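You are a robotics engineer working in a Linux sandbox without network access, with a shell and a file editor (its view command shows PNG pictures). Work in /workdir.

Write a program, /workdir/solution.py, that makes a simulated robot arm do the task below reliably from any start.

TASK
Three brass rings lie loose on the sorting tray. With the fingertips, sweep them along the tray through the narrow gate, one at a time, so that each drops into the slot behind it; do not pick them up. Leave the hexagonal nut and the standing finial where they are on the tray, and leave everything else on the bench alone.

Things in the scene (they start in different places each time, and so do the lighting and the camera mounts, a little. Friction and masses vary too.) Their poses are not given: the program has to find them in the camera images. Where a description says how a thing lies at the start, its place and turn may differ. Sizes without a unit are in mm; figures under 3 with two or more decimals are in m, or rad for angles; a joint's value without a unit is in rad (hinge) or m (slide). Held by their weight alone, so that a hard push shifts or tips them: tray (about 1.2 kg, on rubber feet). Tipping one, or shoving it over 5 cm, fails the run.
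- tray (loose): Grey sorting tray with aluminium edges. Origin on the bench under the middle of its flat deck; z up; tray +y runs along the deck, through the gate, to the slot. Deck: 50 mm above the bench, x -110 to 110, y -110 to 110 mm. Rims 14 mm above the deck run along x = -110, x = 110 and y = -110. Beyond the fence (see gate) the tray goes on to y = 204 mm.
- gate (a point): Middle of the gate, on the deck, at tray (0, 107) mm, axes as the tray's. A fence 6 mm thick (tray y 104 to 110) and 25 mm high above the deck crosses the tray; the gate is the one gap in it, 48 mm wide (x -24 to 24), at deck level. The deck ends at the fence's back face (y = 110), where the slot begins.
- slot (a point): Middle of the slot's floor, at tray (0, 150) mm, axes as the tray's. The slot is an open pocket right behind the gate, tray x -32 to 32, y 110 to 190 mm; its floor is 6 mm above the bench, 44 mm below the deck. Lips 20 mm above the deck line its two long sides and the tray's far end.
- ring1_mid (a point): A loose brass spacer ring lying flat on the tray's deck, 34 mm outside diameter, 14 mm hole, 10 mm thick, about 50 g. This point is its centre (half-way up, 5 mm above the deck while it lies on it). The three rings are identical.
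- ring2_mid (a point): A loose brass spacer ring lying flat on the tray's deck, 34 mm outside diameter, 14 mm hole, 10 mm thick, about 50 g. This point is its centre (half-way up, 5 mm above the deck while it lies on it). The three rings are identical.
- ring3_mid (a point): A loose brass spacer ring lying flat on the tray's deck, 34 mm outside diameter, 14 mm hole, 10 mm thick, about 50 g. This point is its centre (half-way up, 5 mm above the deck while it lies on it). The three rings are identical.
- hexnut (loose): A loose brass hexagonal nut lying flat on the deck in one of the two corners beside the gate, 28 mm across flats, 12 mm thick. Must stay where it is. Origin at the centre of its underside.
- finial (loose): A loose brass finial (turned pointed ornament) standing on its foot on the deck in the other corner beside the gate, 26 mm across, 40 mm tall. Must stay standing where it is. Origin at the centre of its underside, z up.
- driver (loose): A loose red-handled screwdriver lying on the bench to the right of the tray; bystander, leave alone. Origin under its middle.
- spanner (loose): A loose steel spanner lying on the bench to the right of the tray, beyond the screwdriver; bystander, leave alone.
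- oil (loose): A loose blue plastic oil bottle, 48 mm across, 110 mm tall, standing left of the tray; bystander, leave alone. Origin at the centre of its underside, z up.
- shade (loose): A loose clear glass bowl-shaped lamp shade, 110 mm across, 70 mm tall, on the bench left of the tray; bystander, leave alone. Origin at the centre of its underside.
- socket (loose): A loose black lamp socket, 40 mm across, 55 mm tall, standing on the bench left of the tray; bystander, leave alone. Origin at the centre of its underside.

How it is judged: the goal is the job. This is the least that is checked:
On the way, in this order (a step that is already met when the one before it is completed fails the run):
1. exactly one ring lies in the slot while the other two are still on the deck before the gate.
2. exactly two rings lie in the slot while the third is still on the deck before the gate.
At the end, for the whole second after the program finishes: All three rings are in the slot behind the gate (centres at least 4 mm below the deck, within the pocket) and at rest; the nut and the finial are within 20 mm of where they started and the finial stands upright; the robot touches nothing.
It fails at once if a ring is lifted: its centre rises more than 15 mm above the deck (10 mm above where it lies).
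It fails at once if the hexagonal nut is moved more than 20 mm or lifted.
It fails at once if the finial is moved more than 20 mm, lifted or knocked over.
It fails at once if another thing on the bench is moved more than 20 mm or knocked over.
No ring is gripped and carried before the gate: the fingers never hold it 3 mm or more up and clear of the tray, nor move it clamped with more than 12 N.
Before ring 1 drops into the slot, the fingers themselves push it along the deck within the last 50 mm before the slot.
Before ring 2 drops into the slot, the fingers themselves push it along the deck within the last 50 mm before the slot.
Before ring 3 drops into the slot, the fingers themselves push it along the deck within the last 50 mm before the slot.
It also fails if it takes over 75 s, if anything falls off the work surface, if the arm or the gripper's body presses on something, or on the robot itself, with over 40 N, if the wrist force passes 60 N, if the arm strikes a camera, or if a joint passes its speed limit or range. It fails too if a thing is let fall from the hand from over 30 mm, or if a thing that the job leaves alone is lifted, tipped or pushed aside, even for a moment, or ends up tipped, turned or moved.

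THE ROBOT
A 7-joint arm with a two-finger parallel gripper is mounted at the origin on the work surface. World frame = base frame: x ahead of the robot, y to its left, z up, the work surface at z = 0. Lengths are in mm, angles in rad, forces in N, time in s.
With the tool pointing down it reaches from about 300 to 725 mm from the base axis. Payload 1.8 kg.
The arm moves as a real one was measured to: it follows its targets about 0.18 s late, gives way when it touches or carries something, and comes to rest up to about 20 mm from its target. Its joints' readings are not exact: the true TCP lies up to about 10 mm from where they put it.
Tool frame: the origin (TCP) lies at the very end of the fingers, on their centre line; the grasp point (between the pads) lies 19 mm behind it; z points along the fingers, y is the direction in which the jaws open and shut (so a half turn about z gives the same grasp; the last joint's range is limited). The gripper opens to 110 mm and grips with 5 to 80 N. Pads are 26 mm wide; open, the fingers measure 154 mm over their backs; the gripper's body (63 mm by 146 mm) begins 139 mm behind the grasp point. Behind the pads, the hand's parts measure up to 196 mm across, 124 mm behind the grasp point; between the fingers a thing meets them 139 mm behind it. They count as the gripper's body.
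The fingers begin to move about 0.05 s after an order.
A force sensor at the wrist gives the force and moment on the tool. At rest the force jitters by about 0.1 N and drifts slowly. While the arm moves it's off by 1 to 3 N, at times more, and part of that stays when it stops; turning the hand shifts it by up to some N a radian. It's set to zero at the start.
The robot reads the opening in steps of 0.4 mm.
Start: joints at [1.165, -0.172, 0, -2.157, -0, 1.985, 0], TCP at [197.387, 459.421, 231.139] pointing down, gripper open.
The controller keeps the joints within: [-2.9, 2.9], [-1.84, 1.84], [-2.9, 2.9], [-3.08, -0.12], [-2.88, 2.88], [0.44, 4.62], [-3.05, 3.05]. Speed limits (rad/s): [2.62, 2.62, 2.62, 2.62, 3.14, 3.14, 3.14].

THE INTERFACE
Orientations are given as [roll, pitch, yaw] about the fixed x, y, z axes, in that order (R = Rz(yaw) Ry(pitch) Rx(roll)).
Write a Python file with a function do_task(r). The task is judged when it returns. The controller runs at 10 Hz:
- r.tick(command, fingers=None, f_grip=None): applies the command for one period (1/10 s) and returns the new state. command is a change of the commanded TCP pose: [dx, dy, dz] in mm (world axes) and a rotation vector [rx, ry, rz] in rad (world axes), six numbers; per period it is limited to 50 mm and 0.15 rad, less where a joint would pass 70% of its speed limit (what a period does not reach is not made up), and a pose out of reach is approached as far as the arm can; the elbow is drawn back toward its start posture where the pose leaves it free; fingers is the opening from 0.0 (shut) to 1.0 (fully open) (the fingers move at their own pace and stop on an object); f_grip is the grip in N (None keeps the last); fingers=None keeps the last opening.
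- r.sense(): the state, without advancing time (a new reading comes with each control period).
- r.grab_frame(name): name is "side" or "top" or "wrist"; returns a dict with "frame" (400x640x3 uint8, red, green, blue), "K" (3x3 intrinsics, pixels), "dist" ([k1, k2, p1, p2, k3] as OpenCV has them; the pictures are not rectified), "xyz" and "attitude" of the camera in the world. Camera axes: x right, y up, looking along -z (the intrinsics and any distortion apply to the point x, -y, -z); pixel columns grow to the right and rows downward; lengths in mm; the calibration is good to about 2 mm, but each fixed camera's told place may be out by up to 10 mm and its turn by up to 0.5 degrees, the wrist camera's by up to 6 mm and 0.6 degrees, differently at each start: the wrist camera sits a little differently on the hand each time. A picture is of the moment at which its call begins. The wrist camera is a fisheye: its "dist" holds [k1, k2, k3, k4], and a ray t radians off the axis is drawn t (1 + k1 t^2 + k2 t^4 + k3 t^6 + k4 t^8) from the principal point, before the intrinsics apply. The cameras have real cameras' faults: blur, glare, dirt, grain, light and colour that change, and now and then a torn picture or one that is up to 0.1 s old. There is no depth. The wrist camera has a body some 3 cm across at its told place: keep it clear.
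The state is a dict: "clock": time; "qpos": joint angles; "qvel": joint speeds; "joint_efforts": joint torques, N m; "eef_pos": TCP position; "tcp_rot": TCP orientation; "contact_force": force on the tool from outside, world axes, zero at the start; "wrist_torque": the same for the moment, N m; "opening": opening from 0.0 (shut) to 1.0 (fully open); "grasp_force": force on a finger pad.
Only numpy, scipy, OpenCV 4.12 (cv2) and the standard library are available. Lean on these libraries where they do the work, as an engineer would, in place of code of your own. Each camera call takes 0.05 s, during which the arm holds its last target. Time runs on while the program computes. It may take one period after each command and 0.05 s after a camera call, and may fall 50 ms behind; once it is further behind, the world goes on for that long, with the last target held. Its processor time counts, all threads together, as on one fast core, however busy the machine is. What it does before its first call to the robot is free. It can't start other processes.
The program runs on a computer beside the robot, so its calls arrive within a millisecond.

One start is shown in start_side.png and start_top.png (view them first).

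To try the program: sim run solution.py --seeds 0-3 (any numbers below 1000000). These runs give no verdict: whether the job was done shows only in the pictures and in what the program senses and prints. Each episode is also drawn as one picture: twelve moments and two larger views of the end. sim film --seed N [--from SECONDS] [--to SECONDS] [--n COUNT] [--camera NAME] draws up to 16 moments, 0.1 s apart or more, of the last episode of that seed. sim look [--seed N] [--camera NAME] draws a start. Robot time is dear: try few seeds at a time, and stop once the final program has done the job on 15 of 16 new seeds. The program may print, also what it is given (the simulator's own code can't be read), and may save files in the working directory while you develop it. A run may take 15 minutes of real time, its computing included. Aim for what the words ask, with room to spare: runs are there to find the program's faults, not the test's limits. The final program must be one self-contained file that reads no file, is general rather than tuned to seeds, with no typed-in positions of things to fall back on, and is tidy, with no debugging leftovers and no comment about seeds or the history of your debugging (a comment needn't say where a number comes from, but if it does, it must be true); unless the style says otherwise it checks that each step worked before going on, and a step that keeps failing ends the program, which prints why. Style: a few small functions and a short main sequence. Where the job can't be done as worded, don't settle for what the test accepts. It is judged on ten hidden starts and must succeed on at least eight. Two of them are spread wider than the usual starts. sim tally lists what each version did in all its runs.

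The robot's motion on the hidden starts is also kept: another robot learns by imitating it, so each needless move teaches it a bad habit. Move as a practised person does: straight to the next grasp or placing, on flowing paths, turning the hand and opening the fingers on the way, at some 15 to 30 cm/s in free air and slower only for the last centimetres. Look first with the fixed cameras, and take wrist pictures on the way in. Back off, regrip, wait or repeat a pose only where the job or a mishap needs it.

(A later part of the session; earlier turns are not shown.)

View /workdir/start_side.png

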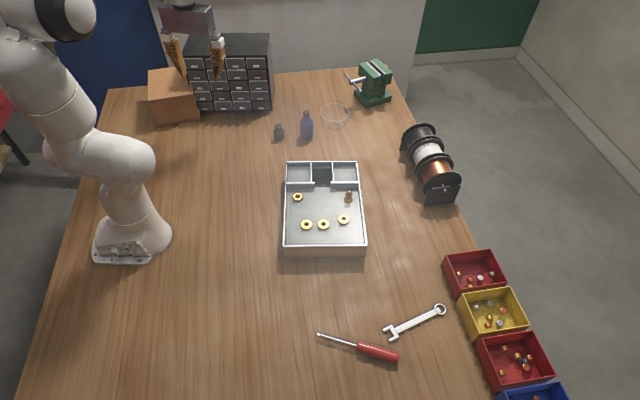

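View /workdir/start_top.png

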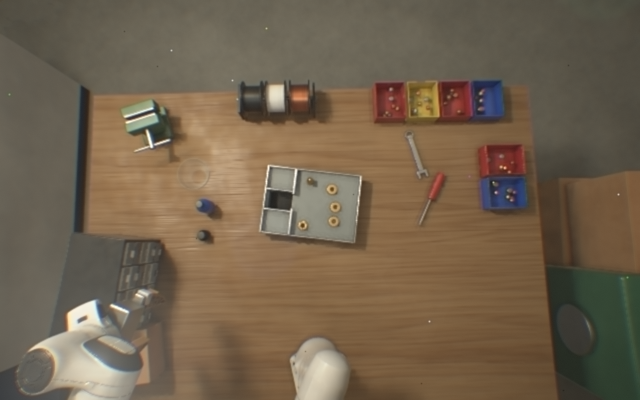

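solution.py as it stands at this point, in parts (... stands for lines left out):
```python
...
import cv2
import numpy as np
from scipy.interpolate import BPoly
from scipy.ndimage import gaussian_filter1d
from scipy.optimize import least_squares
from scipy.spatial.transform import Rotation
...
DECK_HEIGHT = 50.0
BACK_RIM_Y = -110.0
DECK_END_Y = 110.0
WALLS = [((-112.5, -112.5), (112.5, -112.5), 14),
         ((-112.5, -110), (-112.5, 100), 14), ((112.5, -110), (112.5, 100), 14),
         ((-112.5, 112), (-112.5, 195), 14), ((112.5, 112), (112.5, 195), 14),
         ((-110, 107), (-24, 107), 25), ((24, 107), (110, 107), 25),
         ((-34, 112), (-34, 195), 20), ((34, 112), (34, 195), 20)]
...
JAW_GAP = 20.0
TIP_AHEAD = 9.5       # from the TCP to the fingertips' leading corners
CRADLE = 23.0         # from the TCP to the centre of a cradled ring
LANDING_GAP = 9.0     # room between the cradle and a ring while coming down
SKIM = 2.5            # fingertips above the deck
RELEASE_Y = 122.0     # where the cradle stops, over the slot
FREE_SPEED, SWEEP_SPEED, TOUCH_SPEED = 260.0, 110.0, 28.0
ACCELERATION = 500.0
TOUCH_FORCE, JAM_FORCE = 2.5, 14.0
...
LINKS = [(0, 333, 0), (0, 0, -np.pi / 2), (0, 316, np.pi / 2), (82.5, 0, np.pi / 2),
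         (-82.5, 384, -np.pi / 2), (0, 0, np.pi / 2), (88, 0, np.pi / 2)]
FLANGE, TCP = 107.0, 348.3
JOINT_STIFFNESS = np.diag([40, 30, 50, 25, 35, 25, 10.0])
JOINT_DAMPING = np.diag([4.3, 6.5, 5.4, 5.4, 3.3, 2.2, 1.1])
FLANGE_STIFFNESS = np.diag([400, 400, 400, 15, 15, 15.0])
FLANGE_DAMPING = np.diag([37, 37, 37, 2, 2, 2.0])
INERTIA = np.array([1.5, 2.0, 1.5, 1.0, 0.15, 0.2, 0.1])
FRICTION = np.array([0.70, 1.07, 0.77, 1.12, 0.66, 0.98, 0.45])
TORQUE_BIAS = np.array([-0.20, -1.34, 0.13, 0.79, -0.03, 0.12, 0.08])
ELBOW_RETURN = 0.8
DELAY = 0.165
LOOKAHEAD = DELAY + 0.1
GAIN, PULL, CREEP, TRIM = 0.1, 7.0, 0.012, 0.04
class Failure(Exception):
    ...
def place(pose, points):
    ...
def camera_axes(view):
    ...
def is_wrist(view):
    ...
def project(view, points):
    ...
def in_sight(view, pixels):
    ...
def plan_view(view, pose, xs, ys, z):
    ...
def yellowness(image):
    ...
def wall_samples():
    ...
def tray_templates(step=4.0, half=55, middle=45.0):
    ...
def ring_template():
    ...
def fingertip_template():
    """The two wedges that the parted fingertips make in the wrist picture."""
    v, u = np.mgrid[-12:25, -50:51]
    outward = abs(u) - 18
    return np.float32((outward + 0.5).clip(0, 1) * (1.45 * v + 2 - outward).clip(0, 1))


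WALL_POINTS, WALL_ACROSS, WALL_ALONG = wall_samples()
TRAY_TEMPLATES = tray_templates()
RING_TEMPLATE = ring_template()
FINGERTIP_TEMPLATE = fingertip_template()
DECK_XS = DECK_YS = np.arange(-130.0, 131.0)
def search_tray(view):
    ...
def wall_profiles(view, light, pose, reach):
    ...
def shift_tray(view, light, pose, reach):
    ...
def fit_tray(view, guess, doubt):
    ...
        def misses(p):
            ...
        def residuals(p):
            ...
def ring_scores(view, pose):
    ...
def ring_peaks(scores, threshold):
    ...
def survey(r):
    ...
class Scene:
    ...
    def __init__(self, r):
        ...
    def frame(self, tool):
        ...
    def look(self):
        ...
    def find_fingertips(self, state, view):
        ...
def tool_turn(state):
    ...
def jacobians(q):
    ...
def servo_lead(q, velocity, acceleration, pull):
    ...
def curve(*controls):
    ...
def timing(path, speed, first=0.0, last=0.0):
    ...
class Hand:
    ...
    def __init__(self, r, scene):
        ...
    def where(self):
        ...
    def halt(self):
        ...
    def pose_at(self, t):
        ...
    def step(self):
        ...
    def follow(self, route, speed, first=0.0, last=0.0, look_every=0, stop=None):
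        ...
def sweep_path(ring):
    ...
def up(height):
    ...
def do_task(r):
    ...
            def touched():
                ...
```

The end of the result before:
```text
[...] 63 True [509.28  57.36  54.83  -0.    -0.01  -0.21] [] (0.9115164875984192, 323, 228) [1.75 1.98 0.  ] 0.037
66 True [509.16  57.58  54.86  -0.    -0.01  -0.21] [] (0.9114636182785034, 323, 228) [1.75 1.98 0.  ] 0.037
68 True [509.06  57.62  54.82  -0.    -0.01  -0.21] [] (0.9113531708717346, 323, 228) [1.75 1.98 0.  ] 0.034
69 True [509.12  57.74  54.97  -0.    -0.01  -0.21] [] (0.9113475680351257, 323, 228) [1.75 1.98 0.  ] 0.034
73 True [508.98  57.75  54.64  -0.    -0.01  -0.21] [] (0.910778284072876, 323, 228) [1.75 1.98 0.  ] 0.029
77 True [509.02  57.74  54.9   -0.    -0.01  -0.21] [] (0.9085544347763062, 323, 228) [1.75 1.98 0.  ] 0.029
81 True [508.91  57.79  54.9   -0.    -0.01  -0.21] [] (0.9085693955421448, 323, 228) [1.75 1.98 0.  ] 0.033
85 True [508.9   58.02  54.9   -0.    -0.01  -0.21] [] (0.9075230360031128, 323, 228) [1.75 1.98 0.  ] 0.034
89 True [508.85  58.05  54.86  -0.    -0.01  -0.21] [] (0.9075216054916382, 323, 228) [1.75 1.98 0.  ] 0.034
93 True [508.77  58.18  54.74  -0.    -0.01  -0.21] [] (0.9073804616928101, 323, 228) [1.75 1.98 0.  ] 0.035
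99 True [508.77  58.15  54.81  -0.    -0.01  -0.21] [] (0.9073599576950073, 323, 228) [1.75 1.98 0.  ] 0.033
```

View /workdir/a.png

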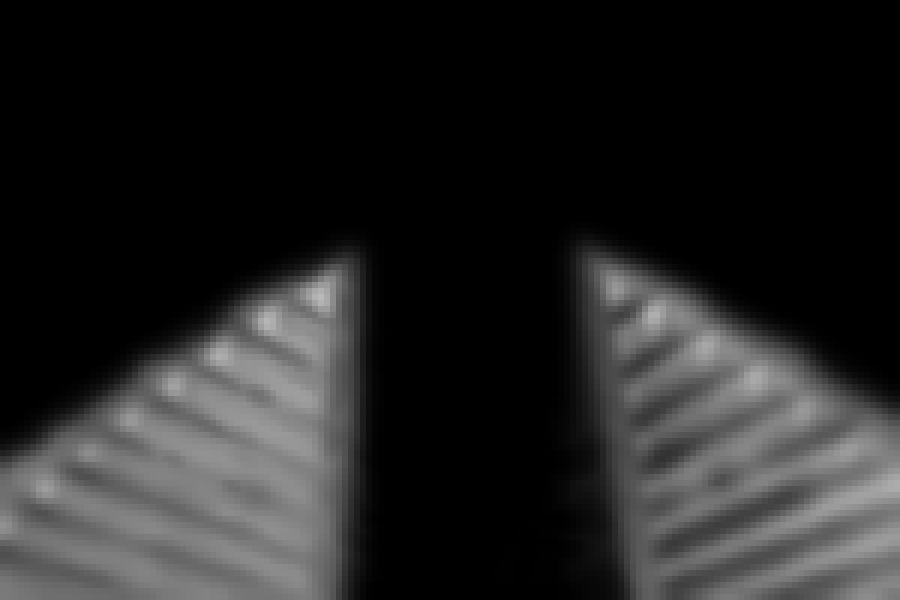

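```bash
cd /workdir; sed -i 's/(1.45 \* v + 2 - outward)/(1.6 * v + 2 - outward)/' solution.py; cat solution.py wrap.py > dev.py; sim run dev.py --seeds 0
cat > show.py <<'E'
import pickle,glob,sys,numpy as np,cv2
np.set_printoptions(precision=1,suppress=True,linewidth=200)
L=pickle.load(open(sorted(glob.glob('data/r_*'))[int(sys.argv[1])],'rb'));im=[]
for e in L['ev']:
    if e['k']=='t': print('%5.2f %-6s'%(e['s']['clock'],e['tag']),e['ref'][:3],'err',(e['where']-e['ref'])*[1,1,1,57],'F',e['s']['contact_force'],'trim',e['trim'],'c',e['c'][:3])
    elif e['n']=='wrist' and e['tray'] is not None:
        print('      pic',len(im),e['tray'][:3],np.array(e['rings']).ravel());im.append(cv2.putText(cv2.resize(e['f']['frame'][:300,120:520],(320,240)),str(len(im)),(5,20),0,.7,(255,0,0),2))
while len(im)%6: im.append(im[0]*0)
cv2.imwrite('a.png',np.vstack([np.hstack(im[i:i+6]) for i in range(0,len(im),6)])[...,::-1])
E
python3 show.py -1
```

View /workdir/a.png

```text
seed 0: ran (13.5 s, 0.1 s of it while the program computed)
  peaks (forces smoothed over 0.04 s; joint_speed as a share of its limit): {'wrist_N': 10.52, 'joint_speed': 0.37}
  printed:
    touch [ 12.5 -64.7  -0.9   0.1] [1.2 2.5 0. ] (0.9023644924163818, 324, 229) [np.float64(-0.6143698932204571), np.float64(-0.4533181134973606), np.float64(-0.3493641242052168), np.float64(-0.15138212024763997), np.float64(0.22684066451591045), np.float64(-0.22128981108218104), np.float64(0.23049626556318092), np.float64(8.822931099051265)]
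    data/r_1799217233642.pkl
seed 0 drawn, picture: /workdir/pics/film_3_0.png
1 run
 0.35 in     [-372.8  330.2  180.7] err [ 0. -0. -0. -0.] F [0.1 0.2 0.1] trim [-0.  0.  0.] c [  4.1 -17.1   5.3]
 0.45 in     [-371.1  328.4  180.6] err [-1.2 -0.1 -0.1  0. ] F [-0.3  1.2  0.2] trim [-0.  0.  0.] c [ 8.4 -4.4 -2. ]
 0.55 in     [-366.1  323.2  180.4] err [-2.3 -0.4  0.3  0.1] F [-0.9  0.9 -0.8] trim [-0.  0.  0.] c [  7.5 -15.6  -0. ]
      pic 0 [500.8  64.5  49.3] [-54. -34.  46. -23.   5. -33.]
 0.70 in     [-352.   308.5  179.6] err [-3.3  0.8  1.7  0. ] F [-1.1  0.5  0.1] trim [-0.  0.  0.] c [ 16.9 -28.6  -1.7]
 0.80 in     [-338.3  294.2  178.7] err [-4.3  2.   2.7  0.1] F [-1.7  1.6 -0.2] trim [-0.  0.  0.] c [ 14.3 -20.3  -2.3]
 0.90 in     [-321.3  276.4  177.4] err [-2.9  1.6  2.9  0.1] F [-1.1 -0.1 -0.2] trim [-0.  0.  0.] c [ 14.9 -19.5  -2.6]
      pic 1 [500.8  64.5  49.3] [-54. -34.  46. -23.   5. -33.]
 1.05 in     [-294.3  248.3  175. ] err [ 1.   1.5  3.1 -0.2] F [ 0.5 -0.4  0.4] trim [-0.  0.  0.] c [ 18.7 -31.6  -3.2]
 1.15 in     [-276.4  229.6  173.1] err [ 0.1  3.2  3.1 -0.2] F [0.  0.8 0.2] trim [-0.  0.  0.] c [ 13.1 -21.1  -2.5]
 1.25 in     [-258.4  210.9  170.9] err [ 0.2  2.4  2.5 -0.1] F [-0.5  0.4  0. ] trim [-0.  0.  0.] c [ 13.8 -21.4  -2.8]
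      pic 2 [500.8  64.5  49.3] [-54. -34.  46. -23.   5. -33.]
 1.40 in     [-232.   183.6  167.1] err [-5.6  0.9 -0.7  0.7] F [ 0.1  0.6 -0.7] trim [-0.  0.  0.] c [ 25.3 -31.9  -1.4]
 1.50 in     [-214.2  165.1  164.1] err [-8.8  2.7 -0.4  0.7] F [-0.8  1.7 -0.1] trim [-0.  0.  0.] c [ 15.5 -22.   -2.4]
 1.60 in     [-196.4  146.6  160.8] err [-6.3  2.2  1.1  0.5] F [-0.2  1.2  0.5] trim [-0.  0.  0.] c [ 14.5 -21.6  -3.9]
      pic 3 [503.8  58.5  54.3] [-54. -34.  45. -21.   4. -31.]
 1.75 in     [-169.8  118.9  155. ] err [-3.9  2.   3.1 -0. ] F [ 0.7 -0.1 -0.3] trim [-0.  0.  0.] c [ 25.2 -31.2 -11.5]
 1.85 in     [-152.1  100.5  150.4] err [-5.5  4.2  4.1 -0. ] F [-0.1  0.6  0. ] trim [-0.  0.  0.] c [ 14.2 -21.9  -5.9]
 1.95 in     [-134.5   82.2  145.3] err [-4.7  4.4  3.8  0. ] F [ 1.   0.3 -0. ] trim [-0.  0.  0.] c [ 13.8 -22.   -6.6]
      pic 4 [505.3  57.6  54.4] [-54. -34.  45. -21.   4. -31.]
 2.10 in     [-104.    53.6  136.3] err [-10.5   6.    0.8  -1.6] F [-0.1 -0.6  0.6] trim [-0.  0.  0.] c [ 31.8 -35.5  -5.2]
 2.20 in     [-86.5  35.6 129.2] err [-12.4   8.3   0.9  -0.9] F [-2.3  0.8 -0. ] trim [-0.  0.  0.] c [ 14.1 -22.2  -9.1]
 2.30 in     [-69.2  17.8 121. ] err [-7.7  6.8  3.  -0.2] F [-0.1  1.3  1.2] trim [-0.  0.  0.] c [ 11.2 -16.  -11.1]
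      pic 5 [506.9  56.2  56. ] [-54. -34.  49. -23.   9. -33.]
 2.45 in     [-44.   -8.2 105.9] err [-5.8  4.4  6.7 -0.3] F [ 0.1 -0.3 -0. ] trim [-0.  0.  0.] c [ 19.9 -30.6 -22.5]
 2.55 in     [-28.  -24.6  93.4] err [-7.2  7.6  8.9 -0.2] F [-0.5  0.6  0.9] trim [-0.  0.  0.] c [ 10.8 -17.7 -18.4]
 2.65 in     [-13.2 -39.9  78.3] err [-5.7  8.6  9.  -0.1] F [ 0.8 -0.2  1. ] trim [-0.  0.  0.] c [ -0.8  -9.8 -18.8]
      pic 6 [508.9  55.   54.6] [-54. -34.  45. -20.   9. -33.]
 2.80 in     [  3.3 -56.9  51.2] err [-5.6  4.3  7.6 -0.2] F [ 0.9 -1.3 -1.6] trim [-0.  0.  0.] c [ -1.8  -5.3 -20.9]
 2.90 in     [  8.6 -62.3  34.8] err [-6.1  1.8  7.7 -0.2] F [ 0.6 -1.   0.1] trim [-0.  0.  0.] c [ 0.9  1.2 -8.7]
 3.00 touch  [ 10.6 -64.4  22. ] err [-5.9 -0.   6.2 -0.2] F [-0.8 -1.8 -0.6] trim [ 0.1 -0.1 -0.1] c [ 7.6 -2.5 -1.1]
 3.10 touch  [ 11.1 -64.9  14.1] err [-5.5 -0.6  4.4 -0.1] F [ 0.1  0.4 -0.5] trim [ 0.2 -0.2 -0.2] c [ 2.8 -1.7 -5.1]
 3.20 touch  [ 11.2 -64.9  10. ] err [-4.3  0.2  2.7 -0.1] F [-0.6 -0.1 -0.3] trim [ 0.4 -0.2 -0.4] c [ 2.1 -1.3 -5. ]
 3.30 touch  [ 11.2 -64.9   7.2] err [-2.1  0.9  1.8 -0. ] F [-0.1  0.1 -0.2] trim [ 0.5 -0.2 -0.5] c [ 0.1  0.  -2.9]
 3.40 touch  [ 11.2 -64.9   4.4] err [-0.1  0.9  1.5 -0. ] F [-0.3 -0.   0.2] trim [ 0.6 -0.3 -0.5] c [-0.4  0.1 -3. ]
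 3.50 touch  [ 11.2 -64.9   1.6] err [ 0.8  0.5  1.2 -0. ] F [-0.1  0.4 -0.2] trim [ 0.6 -0.3 -0.6] c [-7.1  1.7 -5.6]
 3.60 touch  [ 11.2 -64.9  -1.2] err [ 1.1  0.2  1.  -0. ] F [-0.5  0.2  0.2] trim [ 0.5 -0.3 -0.6] c [-0.3  0.  -2.8]
 3.70 touch  [ 11.2 -64.9  -4. ] err [ 1.3  0.3  3.  -0. ] F [-3.6 -0.1  8.8] trim [ 0.5 -0.3 -0.7] c [-0.1 -0.1 -2.8]
 3.80 sweep  [ 12.5 -64.7   0. ] err [-0.1  0.1 -0.1 -0.1] F [-3.2 -0.7 10.1] trim [ 0.5 -0.3 -0.7] c [-8.1  3.4 20.2]
 3.90 sweep  [ 12.3 -63.9   0.2] err [ 0.  -0.2  0.8 -0.1] F [ 0.  -1.2 -0.1] trim [ 0.5 -0.3 -0.7] c [0.6 7.9 2.7]
 4.00 sweep  [ 11.3 -59.    1.5] err [-1.1 -1.4  0.6 -0.2] F [-1.2 -0.5 -0.1] trim [ 0.5 -0.3 -0.7] c [ 9.4  7.  -6.4]
      pic 7 [508.9  55.   54.6] [-54. -34.  45. -20.   9. -33.]
 4.15 sweep  [  9.3 -43.8   2.5] err [-0.4 -4.6  1.2 -0.3] F [-0.3 -0.4 -0.1] trim [ 0.6 -0.2 -0.7] c [ 2.1 21.9 -1.1]
 4.25 sweep  [  8.3 -32.9   2.5] err [-0.  -4.9  1.9 -0.3] F [-0.4 -1.1  0.4] trim [ 0.6 -0.1 -0.8] c [ 7.  12.7 -1.4]
 4.35 sweep  [  7.3 -21.9   2.5] err [ 0.7 -2.5  2.  -0.3] F [-0.2 -0.7 -0.4] trim [ 0.7  0.  -0.8] c [ 5.  12.4 -1. ]
      pic 8 [510.1  57.   54.3] [-54. -34.  46. -23.   5. -33.]
 4.50 sweep  [ 5.8 -5.5  2.5] err [ 1.2 -0.2  1.1 -0.2] F [-0.1  0.6 -0.1] trim [ 0.7  0.1 -0.9] c [ 2.7 15.7 -0.2]
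 4.60 sweep  [4.9 5.5 2.5] err [ 1.8 -1.3  0.5 -0.2] F [ 0.1 -0.1  0.1] trim [ 0.6  0.1 -1. ] c [-0.6  9.8  0.5]
 4.70 sweep  [ 4.1 16.4  2.5] err [ 2.6 -1.3  0.2 -0.3] F [-0.5 -0.8  0.4] trim [ 0.6  0.2 -1. ] c [-3.2 11.2  1. ]
      pic 9 [510.4  58.5  54.4] [-55. -34.  46. -23.   6.  -4.]
 4.85 sweep  [ 2.9 32.9  2.5] err [ 3.1 -0.6  0.  -0.1] F [-0.1 -0.4 -0.1] trim [ 0.4  0.3 -1. ] c [ 2.3 16.2 -0.1]
 4.95 sweep  [ 2.3 43.9  2.5] err [ 3.  -1.6 -0.  -0.1] F [ 0.1 -0.4  0.1] trim [ 0.3  0.3 -1. ] c [-0.1 10.8  0.2]
 5.05 sweep  [ 1.6 54.8  2.5] err [ 2.  -1.3  0.2 -0.1] F [-0.3 -0.5 -0.1] trim [ 0.2  0.4 -1. ] c [ 0.9 11.1  0.1]
      pic 10 [509.8  58.1  54.6] [-55. -34.  46. -23.   6.  -4.]
 5.20 sweep  [ 0.9 71.3  2.5] err [ 0.3 -0.8  0.4 -0. ] F [-0.2 -0.4 -0.6] trim [ 0.2  0.4 -1. ] c [ 2.2 16.7 -0. ]
 5.30 sweep  [ 0.4 82.3  2.5] err [-0.1 -1.9  0.4 -0. ] F [ 0.3 -0.6 -0.4] trim [ 0.1  0.5 -1. ] c [-1.4  7.6  1.7]
 5.40 back   [ 0.1 92.5  2.5] err [-0.6 -1.6  0.5  0. ] F [-0.4  0.9 -0.7] trim [ 0.2  0.5 -1. ] c [-1.8 -0.2  2.5]
 5.50 back   [ 0.  97.9  2.5] err [-1.8  0.3  1.1  0.1] F [-0.4  0.8 -0.3] trim [ 0.2  0.6 -1.1] c [-6.7 -4.6 12.2]
 5.60 back   [ 0.  97.9  4.1] err [-2.9  1.9  0.8  0.1] F [ 0.   0.2 -0.7] trim [ 0.3  0.6 -1.1] c [-1.3 -9.   5.4]
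      pic 11 [509.1  58.1  54.9] [-55. -34.  46. -23.   6.  -4.]
 5.75 back   [ 1.4 89.6 12.9] err [-3.4  5.  -1.1  0.1] F [-0.2  0.6 -0. ] trim [ 0.3  0.6 -1.1] c [ -0.8 -25.1   8.7]
 5.85 back   [ 4.5 78.  20.8] err [-3.2  7.5 -2.2  0.3] F [-0.3  1.6 -0.4] trim [ 0.3  0.6 -1.1] c [  3.7 -21.1   5.8]
 5.95 back   [10.1 61.1 28.5] err [-2.2  6.9 -2.1  0.5] F [0.6 1.4 0.8] trim [ 0.3  0.6 -1.1] c [  5.5 -24.8   2.9]
      pic 12 [508.   58.2  55.2] [-55. -34.  46. -23.   6.  -4.]
 6.10 back   [22.9 27.1 36.8] err [-1.6  5.9 -0.6 -0.3] F [0.3 0.2 1.3] trim [ 0.3  0.6 -1.1] c [  8.5 -34.4  -2.3]
 6.20 back   [32.6  3.  38.3] err [-2.9  6.4  0.1 -0.4] F [-0.1  0.7  1.6] trim [ 0.3  0.6 -1.1] c [ 22.  -17.4 -14. ]
 6.30 back   [ 42.3 -20.   35.7] err [-4.4  4.3  1.  -0.3] F [-1.7 -1.7  0.9] trim [ 0.3  0.6 -1.1] c [  6.9 -15.   -7.2]
      pic 13 [508.3  57.6  54.8] [-55. -34.  46. -23.   6.  -4.]
 6.45 back   [ 52.7 -44.1  23.9] err [-2.  -0.1  3.6 -0.6] F [-0.3 -1.6  0.2] trim [ 0.4  0.5 -1.2] c [ -2.1  -5.8 -11.3]
 6.55 back   [ 55.8 -51.2  13.5] err [-0.8 -1.5  5.4 -0.6] F [-1.  -1.7  0. ] trim [ 0.5  0.4 -1.3] c [-6.5 -0.4 -5.2]
 6.65 sweep  [ 56.6 -53.    5.7] err [-0.7 -2.4  4.  -0.4] F [ 0.2 -0.9 -0.5] trim [ 0.5  0.5 -1.4] c [-2.7  2.9 -1.2]
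 6.75 sweep  [ 56.5 -52.9   2.5] err [-1.7 -1.8  0.4 -0.3] F [-0.2 -0.6 -0.3] trim [ 0.6  0.6 -1.5] c [-0.2  3.1 -1. ]
 6.85 sweep  [ 55.1 -48.9   2.5] err [-1.2 -2.9 -2.  -0.2] F [-1.6 -3.6  5.8] trim [ 0.6  0.6 -1.5] c [-9.8 13.3  7.8]
      pic 14 [508.3  57.6  54.8] [-55. -34.  46. -23.   6.  -4.]
 7.00 sweep  [ 48.8 -35.8   2.5] err [ 0.5 -7.1 -0.7 -0.2] F [-0.3 -0.5  0.3] trim [ 0.7  0.8 -1.5] c [-6.7 16.8 -0.6]
 7.10 sweep  [ 43.6 -26.    2.5] err [-0.3 -5.4 -0.3 -0.2] F [-0.3 -0.5  0.6] trim [ 0.8  0.9 -1.5] c [ 2.8 10.8 -1.2]
 7.20 sweep  [ 38.6 -16.2   2.5] err [-0.7 -1.7 -0.4 -0.2] F [-0.8  0.   0.2] trim [ 0.8  1.  -1.4] c [-1.9 10.6 -0.2]
      pic 15 [509.9  59.1  53.7] [-54. -33.  46. -22.   6.  -4.]
 7.35 sweep  [31.4 -1.4  2.5] err [-1.3  1.1 -1.1  0. ] F [0.1 0.6 0.7] trim [ 0.9  1.  -1.4] c [-6.4 15.4  0.8]
 7.45 sweep  [26.9  8.6  2.5] err [-0.7 -0.1 -1.3 -0. ] F [-0.6  0.2  0.4] trim [ 0.9  0.9 -1.4] c [-4.2 10.4  1.1]
 7.55 sweep  [22.5 18.7  2.5] err [ 0.  -0.4 -1.1 -0.1] F [ 0.1 -0.1  0. ] trim [ 1.   0.9 -1.3] c [ 0.1 11.   0.7]
      pic 16 [510.3  59.1  54. ] [-54. -33.  46. -22.  28.   5.]
 7.70 sweep  [16.5 34.1  2.5] err [ 0.5  0.  -1.   0.1] F [-0.5  0.5 -0.5] trim [ 0.9  0.9 -1.3] c [-2.  16.  -0.7]
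 7.80 sweep  [12.8 44.4  2.5] err [ 0.6 -0.9 -1.1  0.1] F [0.  0.  0.2] trim [ 0.9  0.9 -1.2] c [ 3.3 11.4  0.3]
 7.90 sweep  [ 9.4 54.9  2.5] err [-0.3 -0.9 -1.1 -0.1] F [-0.5  0.5  0.3] trim [ 0.9  1.  -1.2] c [ 3.2 11.6 -4.2]
      pic 17 [510.   58.6  54.3] [-55. -30.  46. -22.  28.   5.]
 8.05 sweep  [ 5.1 70.8  2.5] err [-0.5 -0.1  0.3  0.2] F [-0.7  0.8 -0.5] trim [ 0.9  1.  -1.2] c [ 0.6 17.4 -1.1]
 8.15 sweep  [ 2.7 81.6  2.5] err [ 0.2 -1.   0.9  0.2] F [-1.1 -0.8  0. ] trim [ 0.9  1.  -1.2] c [-0.7  8.3  0.8]
 8.25 back   [ 0.9 91.8  2.5] err [ 0.6 -0.7  0.8  0.2] F [ 0.2 -0.2  0.3] trim [ 0.9  1.  -1.2] c [0.1 2.8 1.5]
 8.35 back   [ 0.2 97.7  2.5] err [-0.6  1.   0.6  0.4] F [-1.7 -0.2  1.1] trim [ 0.9  1.1 -1.2] c [-17.7  -8.5  12.4]
 8.45 back   [ 0.1 98.1  3.8] err [-2.4  2.8  0.1  0.1] F [-0.1  1.4 -0.3] trim [ 0.9  1.  -1.3] c [ -5.6 -11.4   7.6]
      pic 18 [509.4  58.5  54.6] [-55. -30.  46. -22.  28.   5.]
 8.60 back   [-1.3 90.4 12.1] err [-3.3  4.  -1.2  0.3] F [ 0.4  0.5 -0.6] trim [ 0.9  1.  -1.3] c [-15.5 -17.2  13.2]
 8.70 back   [-4.6 79.3 19.8] err [-3.1  4.9 -1.2  0.4] F [ 0.6  0.7 -0.1] trim [ 0.9  1.  -1.3] c [-13.8 -17.4   7.1]
 8.80 back   [-10.6  63.   27.4] err [-2.8  4.   0.7  0.1] F [ 0.8  1.2 -0.4] trim [ 0.9  1.  -1.3] c [ -6.3 -19.9   1.4]
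      pic 19 [507.7  59.3  54.8] [-55. -30.  46. -22.  28.   5.]
 8.95 back   [-24.5  30.   36. ] err [1.2 4.5 4.4 0.4] F [-1.4 -1.   0.3] trim [ 0.9  1.  -1.3] c [-14.6 -30.4  -4.6]
 9.05 back   [-35.1   6.4  38.3] err [2.9 5.5 5.3 0.4] F [-0.7 -0.2  1.6] trim [ 0.9  1.  -1.3] c [-11.3 -18.5  -7.1]
 9.15 back   [-46.1 -17.1  37.1] err [4.7 3.7 3.8 0.2] F [ 0.3 -0.4  1.3] trim [ 0.9  1.  -1.3] c [ -4.7 -13.3 -12.5]
      pic 20 [507.9  57.9  54.7] [-55. -30.  46. -22.  28.   5.]
 9.30 back   [-59.5 -44.9  27.9] err [5.6 2.3 1.  0.1] F [-0.9 -1.8 -0.3] trim [ 0.9  1.  -1.3] c [ -4.2 -11.1 -16.2]
 9.40 back   [-64.6 -55.3  18. ] err [5.6 2.8 1.5 0. ] F [-0.7 -1.   0.8] trim [ 0.8  1.  -1.3] c [-3.6  0.8 -3.9]
 9.50 sweep  [-66.5 -59.1   8.6] err [ 3.   1.3  1.9 -0.1] F [-0.4 -0.6 -0.5] trim [ 0.7  0.9 -1.4] c [-3.4  2.1  3.2]
 9.60 sweep  [-66.8 -59.7   3.5] err [-0.8  0.5  1.6 -0.1] F [ 0.1 -0.2  0.2] trim [ 0.6  0.9 -1.4] c [ 9.6  6.5 -8.9]
 9.70 sweep  [-66.1 -57.9   2.5] err [-2.1 -0.9  0.6 -0.1] F [-0.4 -0.7  0.1] trim [ 0.6  0.9 -1.5] c [17.5 10.  -1.4]
      pic 21 [508.7  55.7  54.4] [-55. -30.  46. -22.  28.   5.]
 9.85 sweep  [-60.7 -46.9   2.5] err [-0.2 -4.5 -0.6 -0.1] F [-0.8 -0.6  0.8] trim [ 0.7  0.9 -1.5] c [-1.5 12.3  6.9]
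 9.95 sweep  [-55.  -37.6   2.5] err [ 1.3 -5.  -0.9 -0.2] F [-0.1 -0.2 -0.3] trim [ 0.7  1.1 -1.5] c [7.3 8.9 0.1]
10.05 sweep  [-49.4 -28.1   2.5] err [ 0.9 -3.4 -0.2 -0.1] F [ 0.   0.5 -0.5] trim [ 0.7  1.2 -1.4] c [7.1 8.8 0. ]
      pic 22 [509.2  56.2  54.8] [-54. -33.  46. -22.  28.   5.]
10.20 sweep  [-41.2 -13.7   2.5] err [ 0.1 -2.5  0.8 -0.2] F [-0.1  0.6 -0.4] trim [ 0.7  1.3 -1.5] c [10.8 14.2 -0.1]
10.30 sweep  [-36.   -4.1   2.5] err [-0.7 -3.3  0.9 -0.3] F [-0.2 -0.8  0.2] trim [ 0.8  1.4 -1.5] c [ 6.9  9.2 -0.1]
10.40 sweep  [-31.    5.7   2.5] err [-0.5 -2.4  1.2 -0.3] F [-0.4  0.2  0.2] trim [ 0.8  1.5 -1.5] c [ 6.7  8.9 -0. ]
      pic 23 [509.8  58.2  54.9] [-54. -33.  46. -22.  28.   5.]
10.55 sweep  [-23.9  20.6   2.5] err [ 0.1 -0.1  1.  -0.5] F [0.6 0.1 0.5] trim [ 0.8  1.6 -1.6] c [ 8.8 11.9 -0.1]
10.65 sweep  [-19.5  30.7   2.5] err [-0.2 -0.6  0.6 -0.4] F [ 0.2 -0.8  0.6] trim [ 0.8  1.6 -1.6] c [5.8 7.8 0. ]
10.75 sweep  [-15.4  40.9   2.5] err [ 0.1 -0.8  0.6 -0.2] F [-0.3 -1.   0.8] trim [ 0.8  1.6 -1.6] c [5.7 8.2 0.1]
      pic 24 [508.9  56.8  54.9] [-54. -33.  46. -22.  28.   5.]
10.90 sweep  [-9.8 56.4  2.5] err [ 0.6 -1.4  0.6 -0.3] F [ 0.6 -0.4  0.2] trim [ 0.8  1.6 -1.7] c [ 7.4 13.7  0.1]
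11.00 sweep  [-6.6 67.   2.5] err [ 0.2 -2.4  0.4 -0.4] F [ 0.  -0.8 -0.2] trim [ 0.8  1.7 -1.7] c [4.4 9.9 0.1]
11.10 sweep  [-3.8 77.6  2.5] err [-0.  -1.4  0.6 -0.2] F [ 0.1 -1.1 -0.1] trim [ 0.8  1.8 -1.7] c [1.9 8.5 1.2]
      pic 25 [508.4  57.4  54.7] [-54. -33.  46. -22.  28.   5.]
11.25 out    [-0.8 92.8  2.5] err [-0.6  0.1  0.6 -0.6] F [0.3 0.9 0.4] trim [ 0.8  1.8 -1.7] c [-3.5  4.   3.5]
11.35 out    [-0.2 98.1  2.5] err [-1.3  1.5  0.6 -0.6] F [ 0.4  0.6 -0.2] trim [ 0.8  1.8 -1.8] c [-6.1 -4.4 12.4]
11.45 out    [-0.1 98.4  4.1] err [-1.6  2.6  0.8 -0.2] F [ 0.6  0.1 -1. ] trim [ 0.9  1.7 -1.8] c [-4.1 -5.7  8.2]
11.55 out    [-0.1 95.9 10.2] err [-3.1  2.4 -0.6 -0. ] F [-0.2  0.7 -0.9] trim [ 0.9  1.7 -1.8] c [-4.2 -6.2 13.4]
11.65 out    [-0.1 91.6 21. ] err [-4.   1.4 -2.2 -0. ] F [0.1 0.3 0.1] trim [ 0.9  1.7 -1.8] c [11.3 -0.7  8.9]
11.75 out    [-0.1 86.  35. ] err [-2.7  1.3 -4.  -0. ] F [-0.4 -1.1  0.2] trim [ 1.   1.6 -1.7] c [ 2.8 -2.   4.7]
11.85 out    [-0.1 81.8 45.4] err [ 0.8  1.6 -2.6 -0.1] F [-0.6 -0.8  1.2] trim [ 1.1  1.6 -1.6] c [ 0.1 -1.7  2.6]
11.95 out    [-0.1 79.5 51.2] err [ 3.9  1.9 -0.7 -0.1] F [ 1.1 -0.5  0.8] trim [ 1.   1.5 -1.5] c [-8.9 -2.3 -1.6]
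12.05 out    [-0.1 79.  52.5] err [ 4.3  1.6  0.5 -0.1] F [-0.3 -0.1  0.2] trim [ 0.9  1.5 -1.4] c [ 6.3  3.3 -0.9]
12.15 out    [-0.1 79.  52.5] err [ 3.   1.   0.2 -0.1] F [0.1 0.2 0. ] trim [ 0.8  1.4 -1.5] c [ 0.6  0.6 -0.4]
      pic 26 [507.9  57.7  54.8] [-54. -33.  46. -22.  28.   5.]
```

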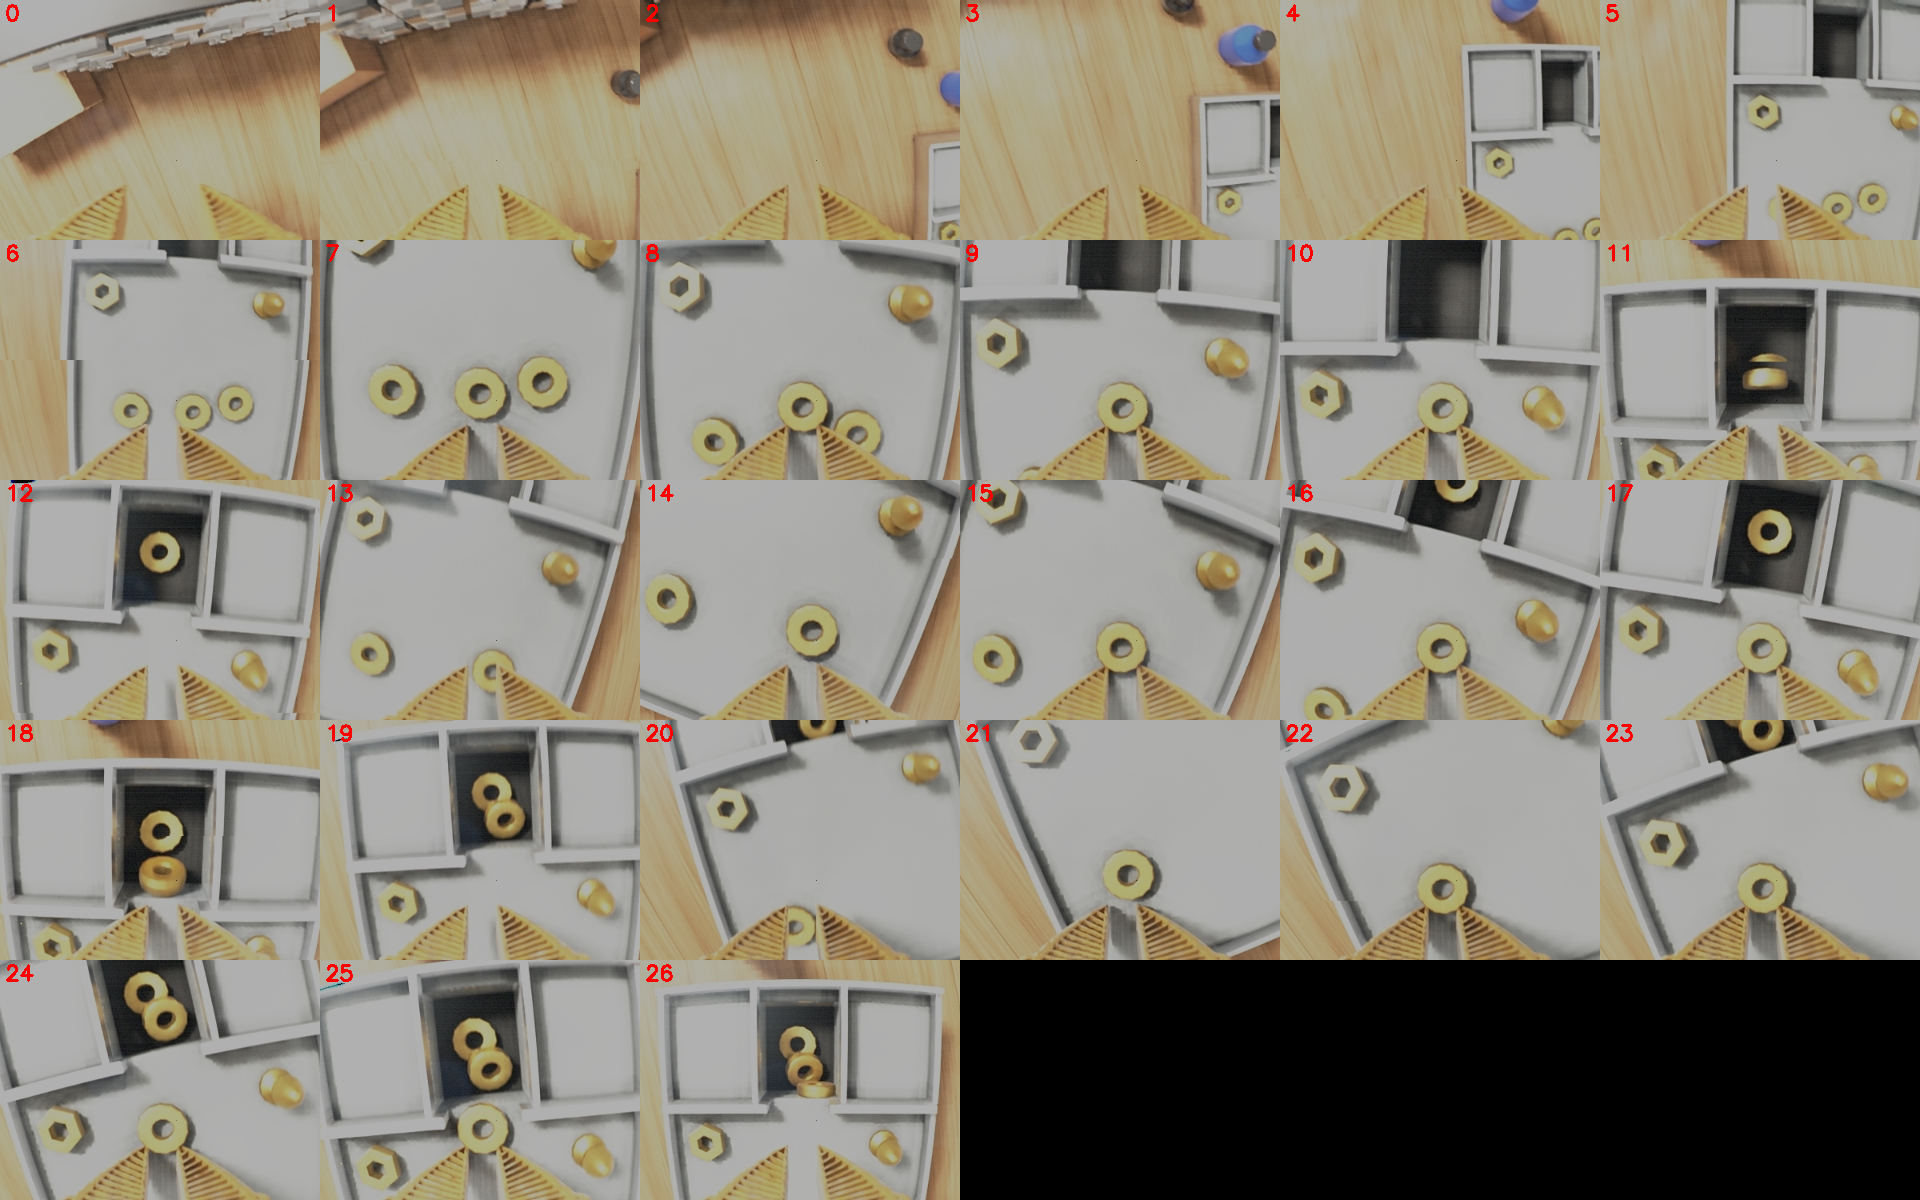

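View /workdir/pics/film_3_0.png

```bash
cd /workdir; sim tally; sim film --seed 0 --from 11.1 --to 13.5 --n 16 --camera wrist
```

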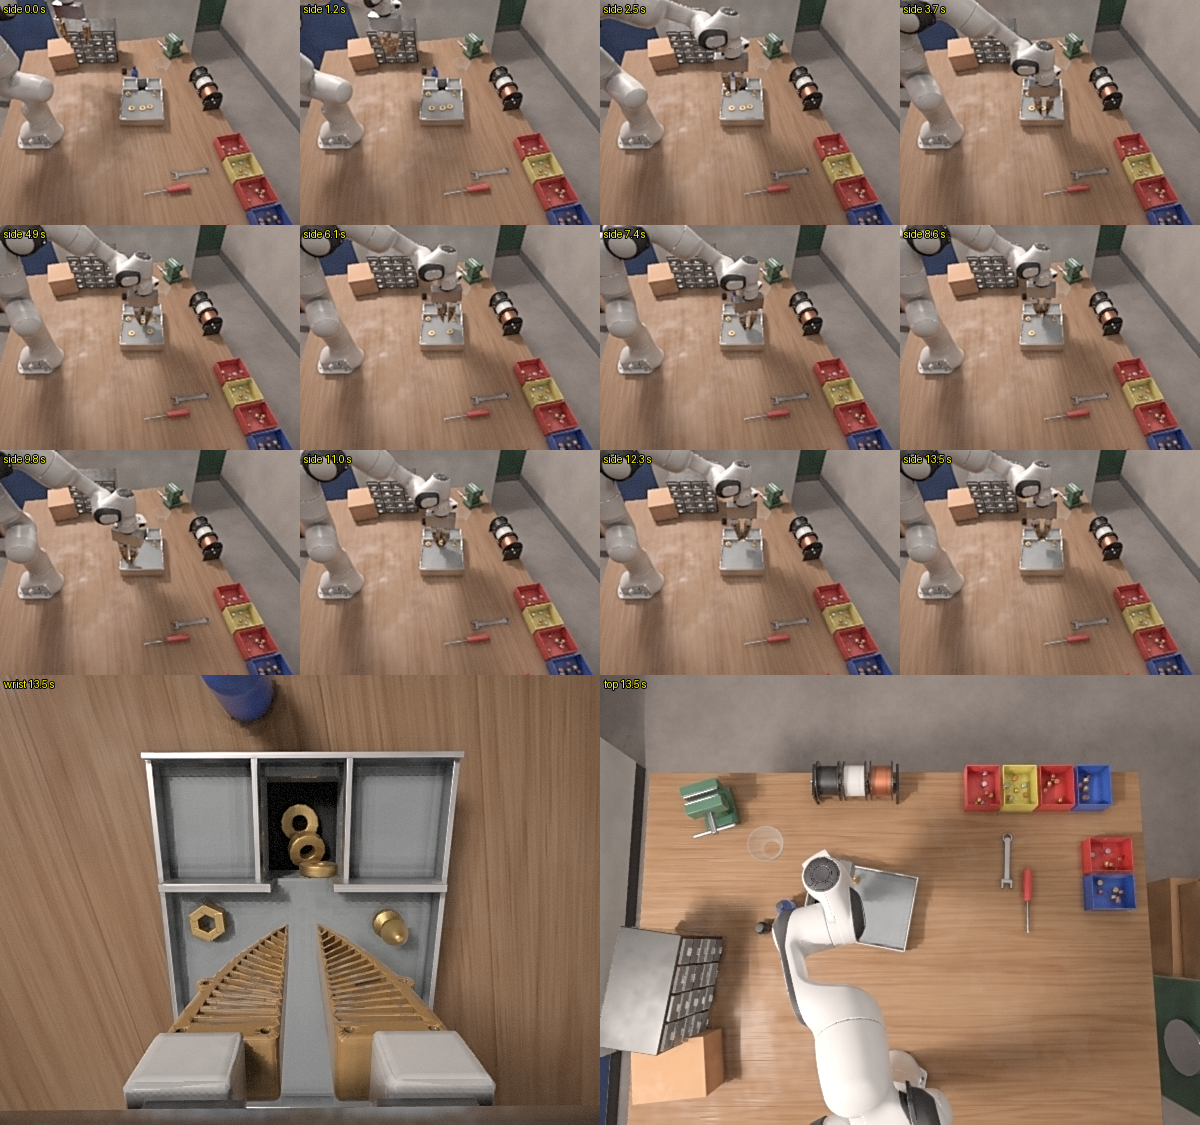

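```text
version 1, probe0.py: 1 runs, on seeds 0; peak wrist force 0 N, highest fall 0 mm, largest shift of a thing to be left alone 0 mm
version 2, probe1.py: 1 runs, on seeds 0; peak wrist force 8 N, highest fall 0 mm, largest shift of a thing to be left alone 0 mm
version 3, dev.py: 1 runs, on seeds 0; peak wrist force 10 N, highest fall 14 mm, largest shift of a thing to be left alone 0 mm
The program as it stands hasn't run.
picture: /workdir/pics/part_0_0.png
```

View /workdir/pics/part_0_0.png

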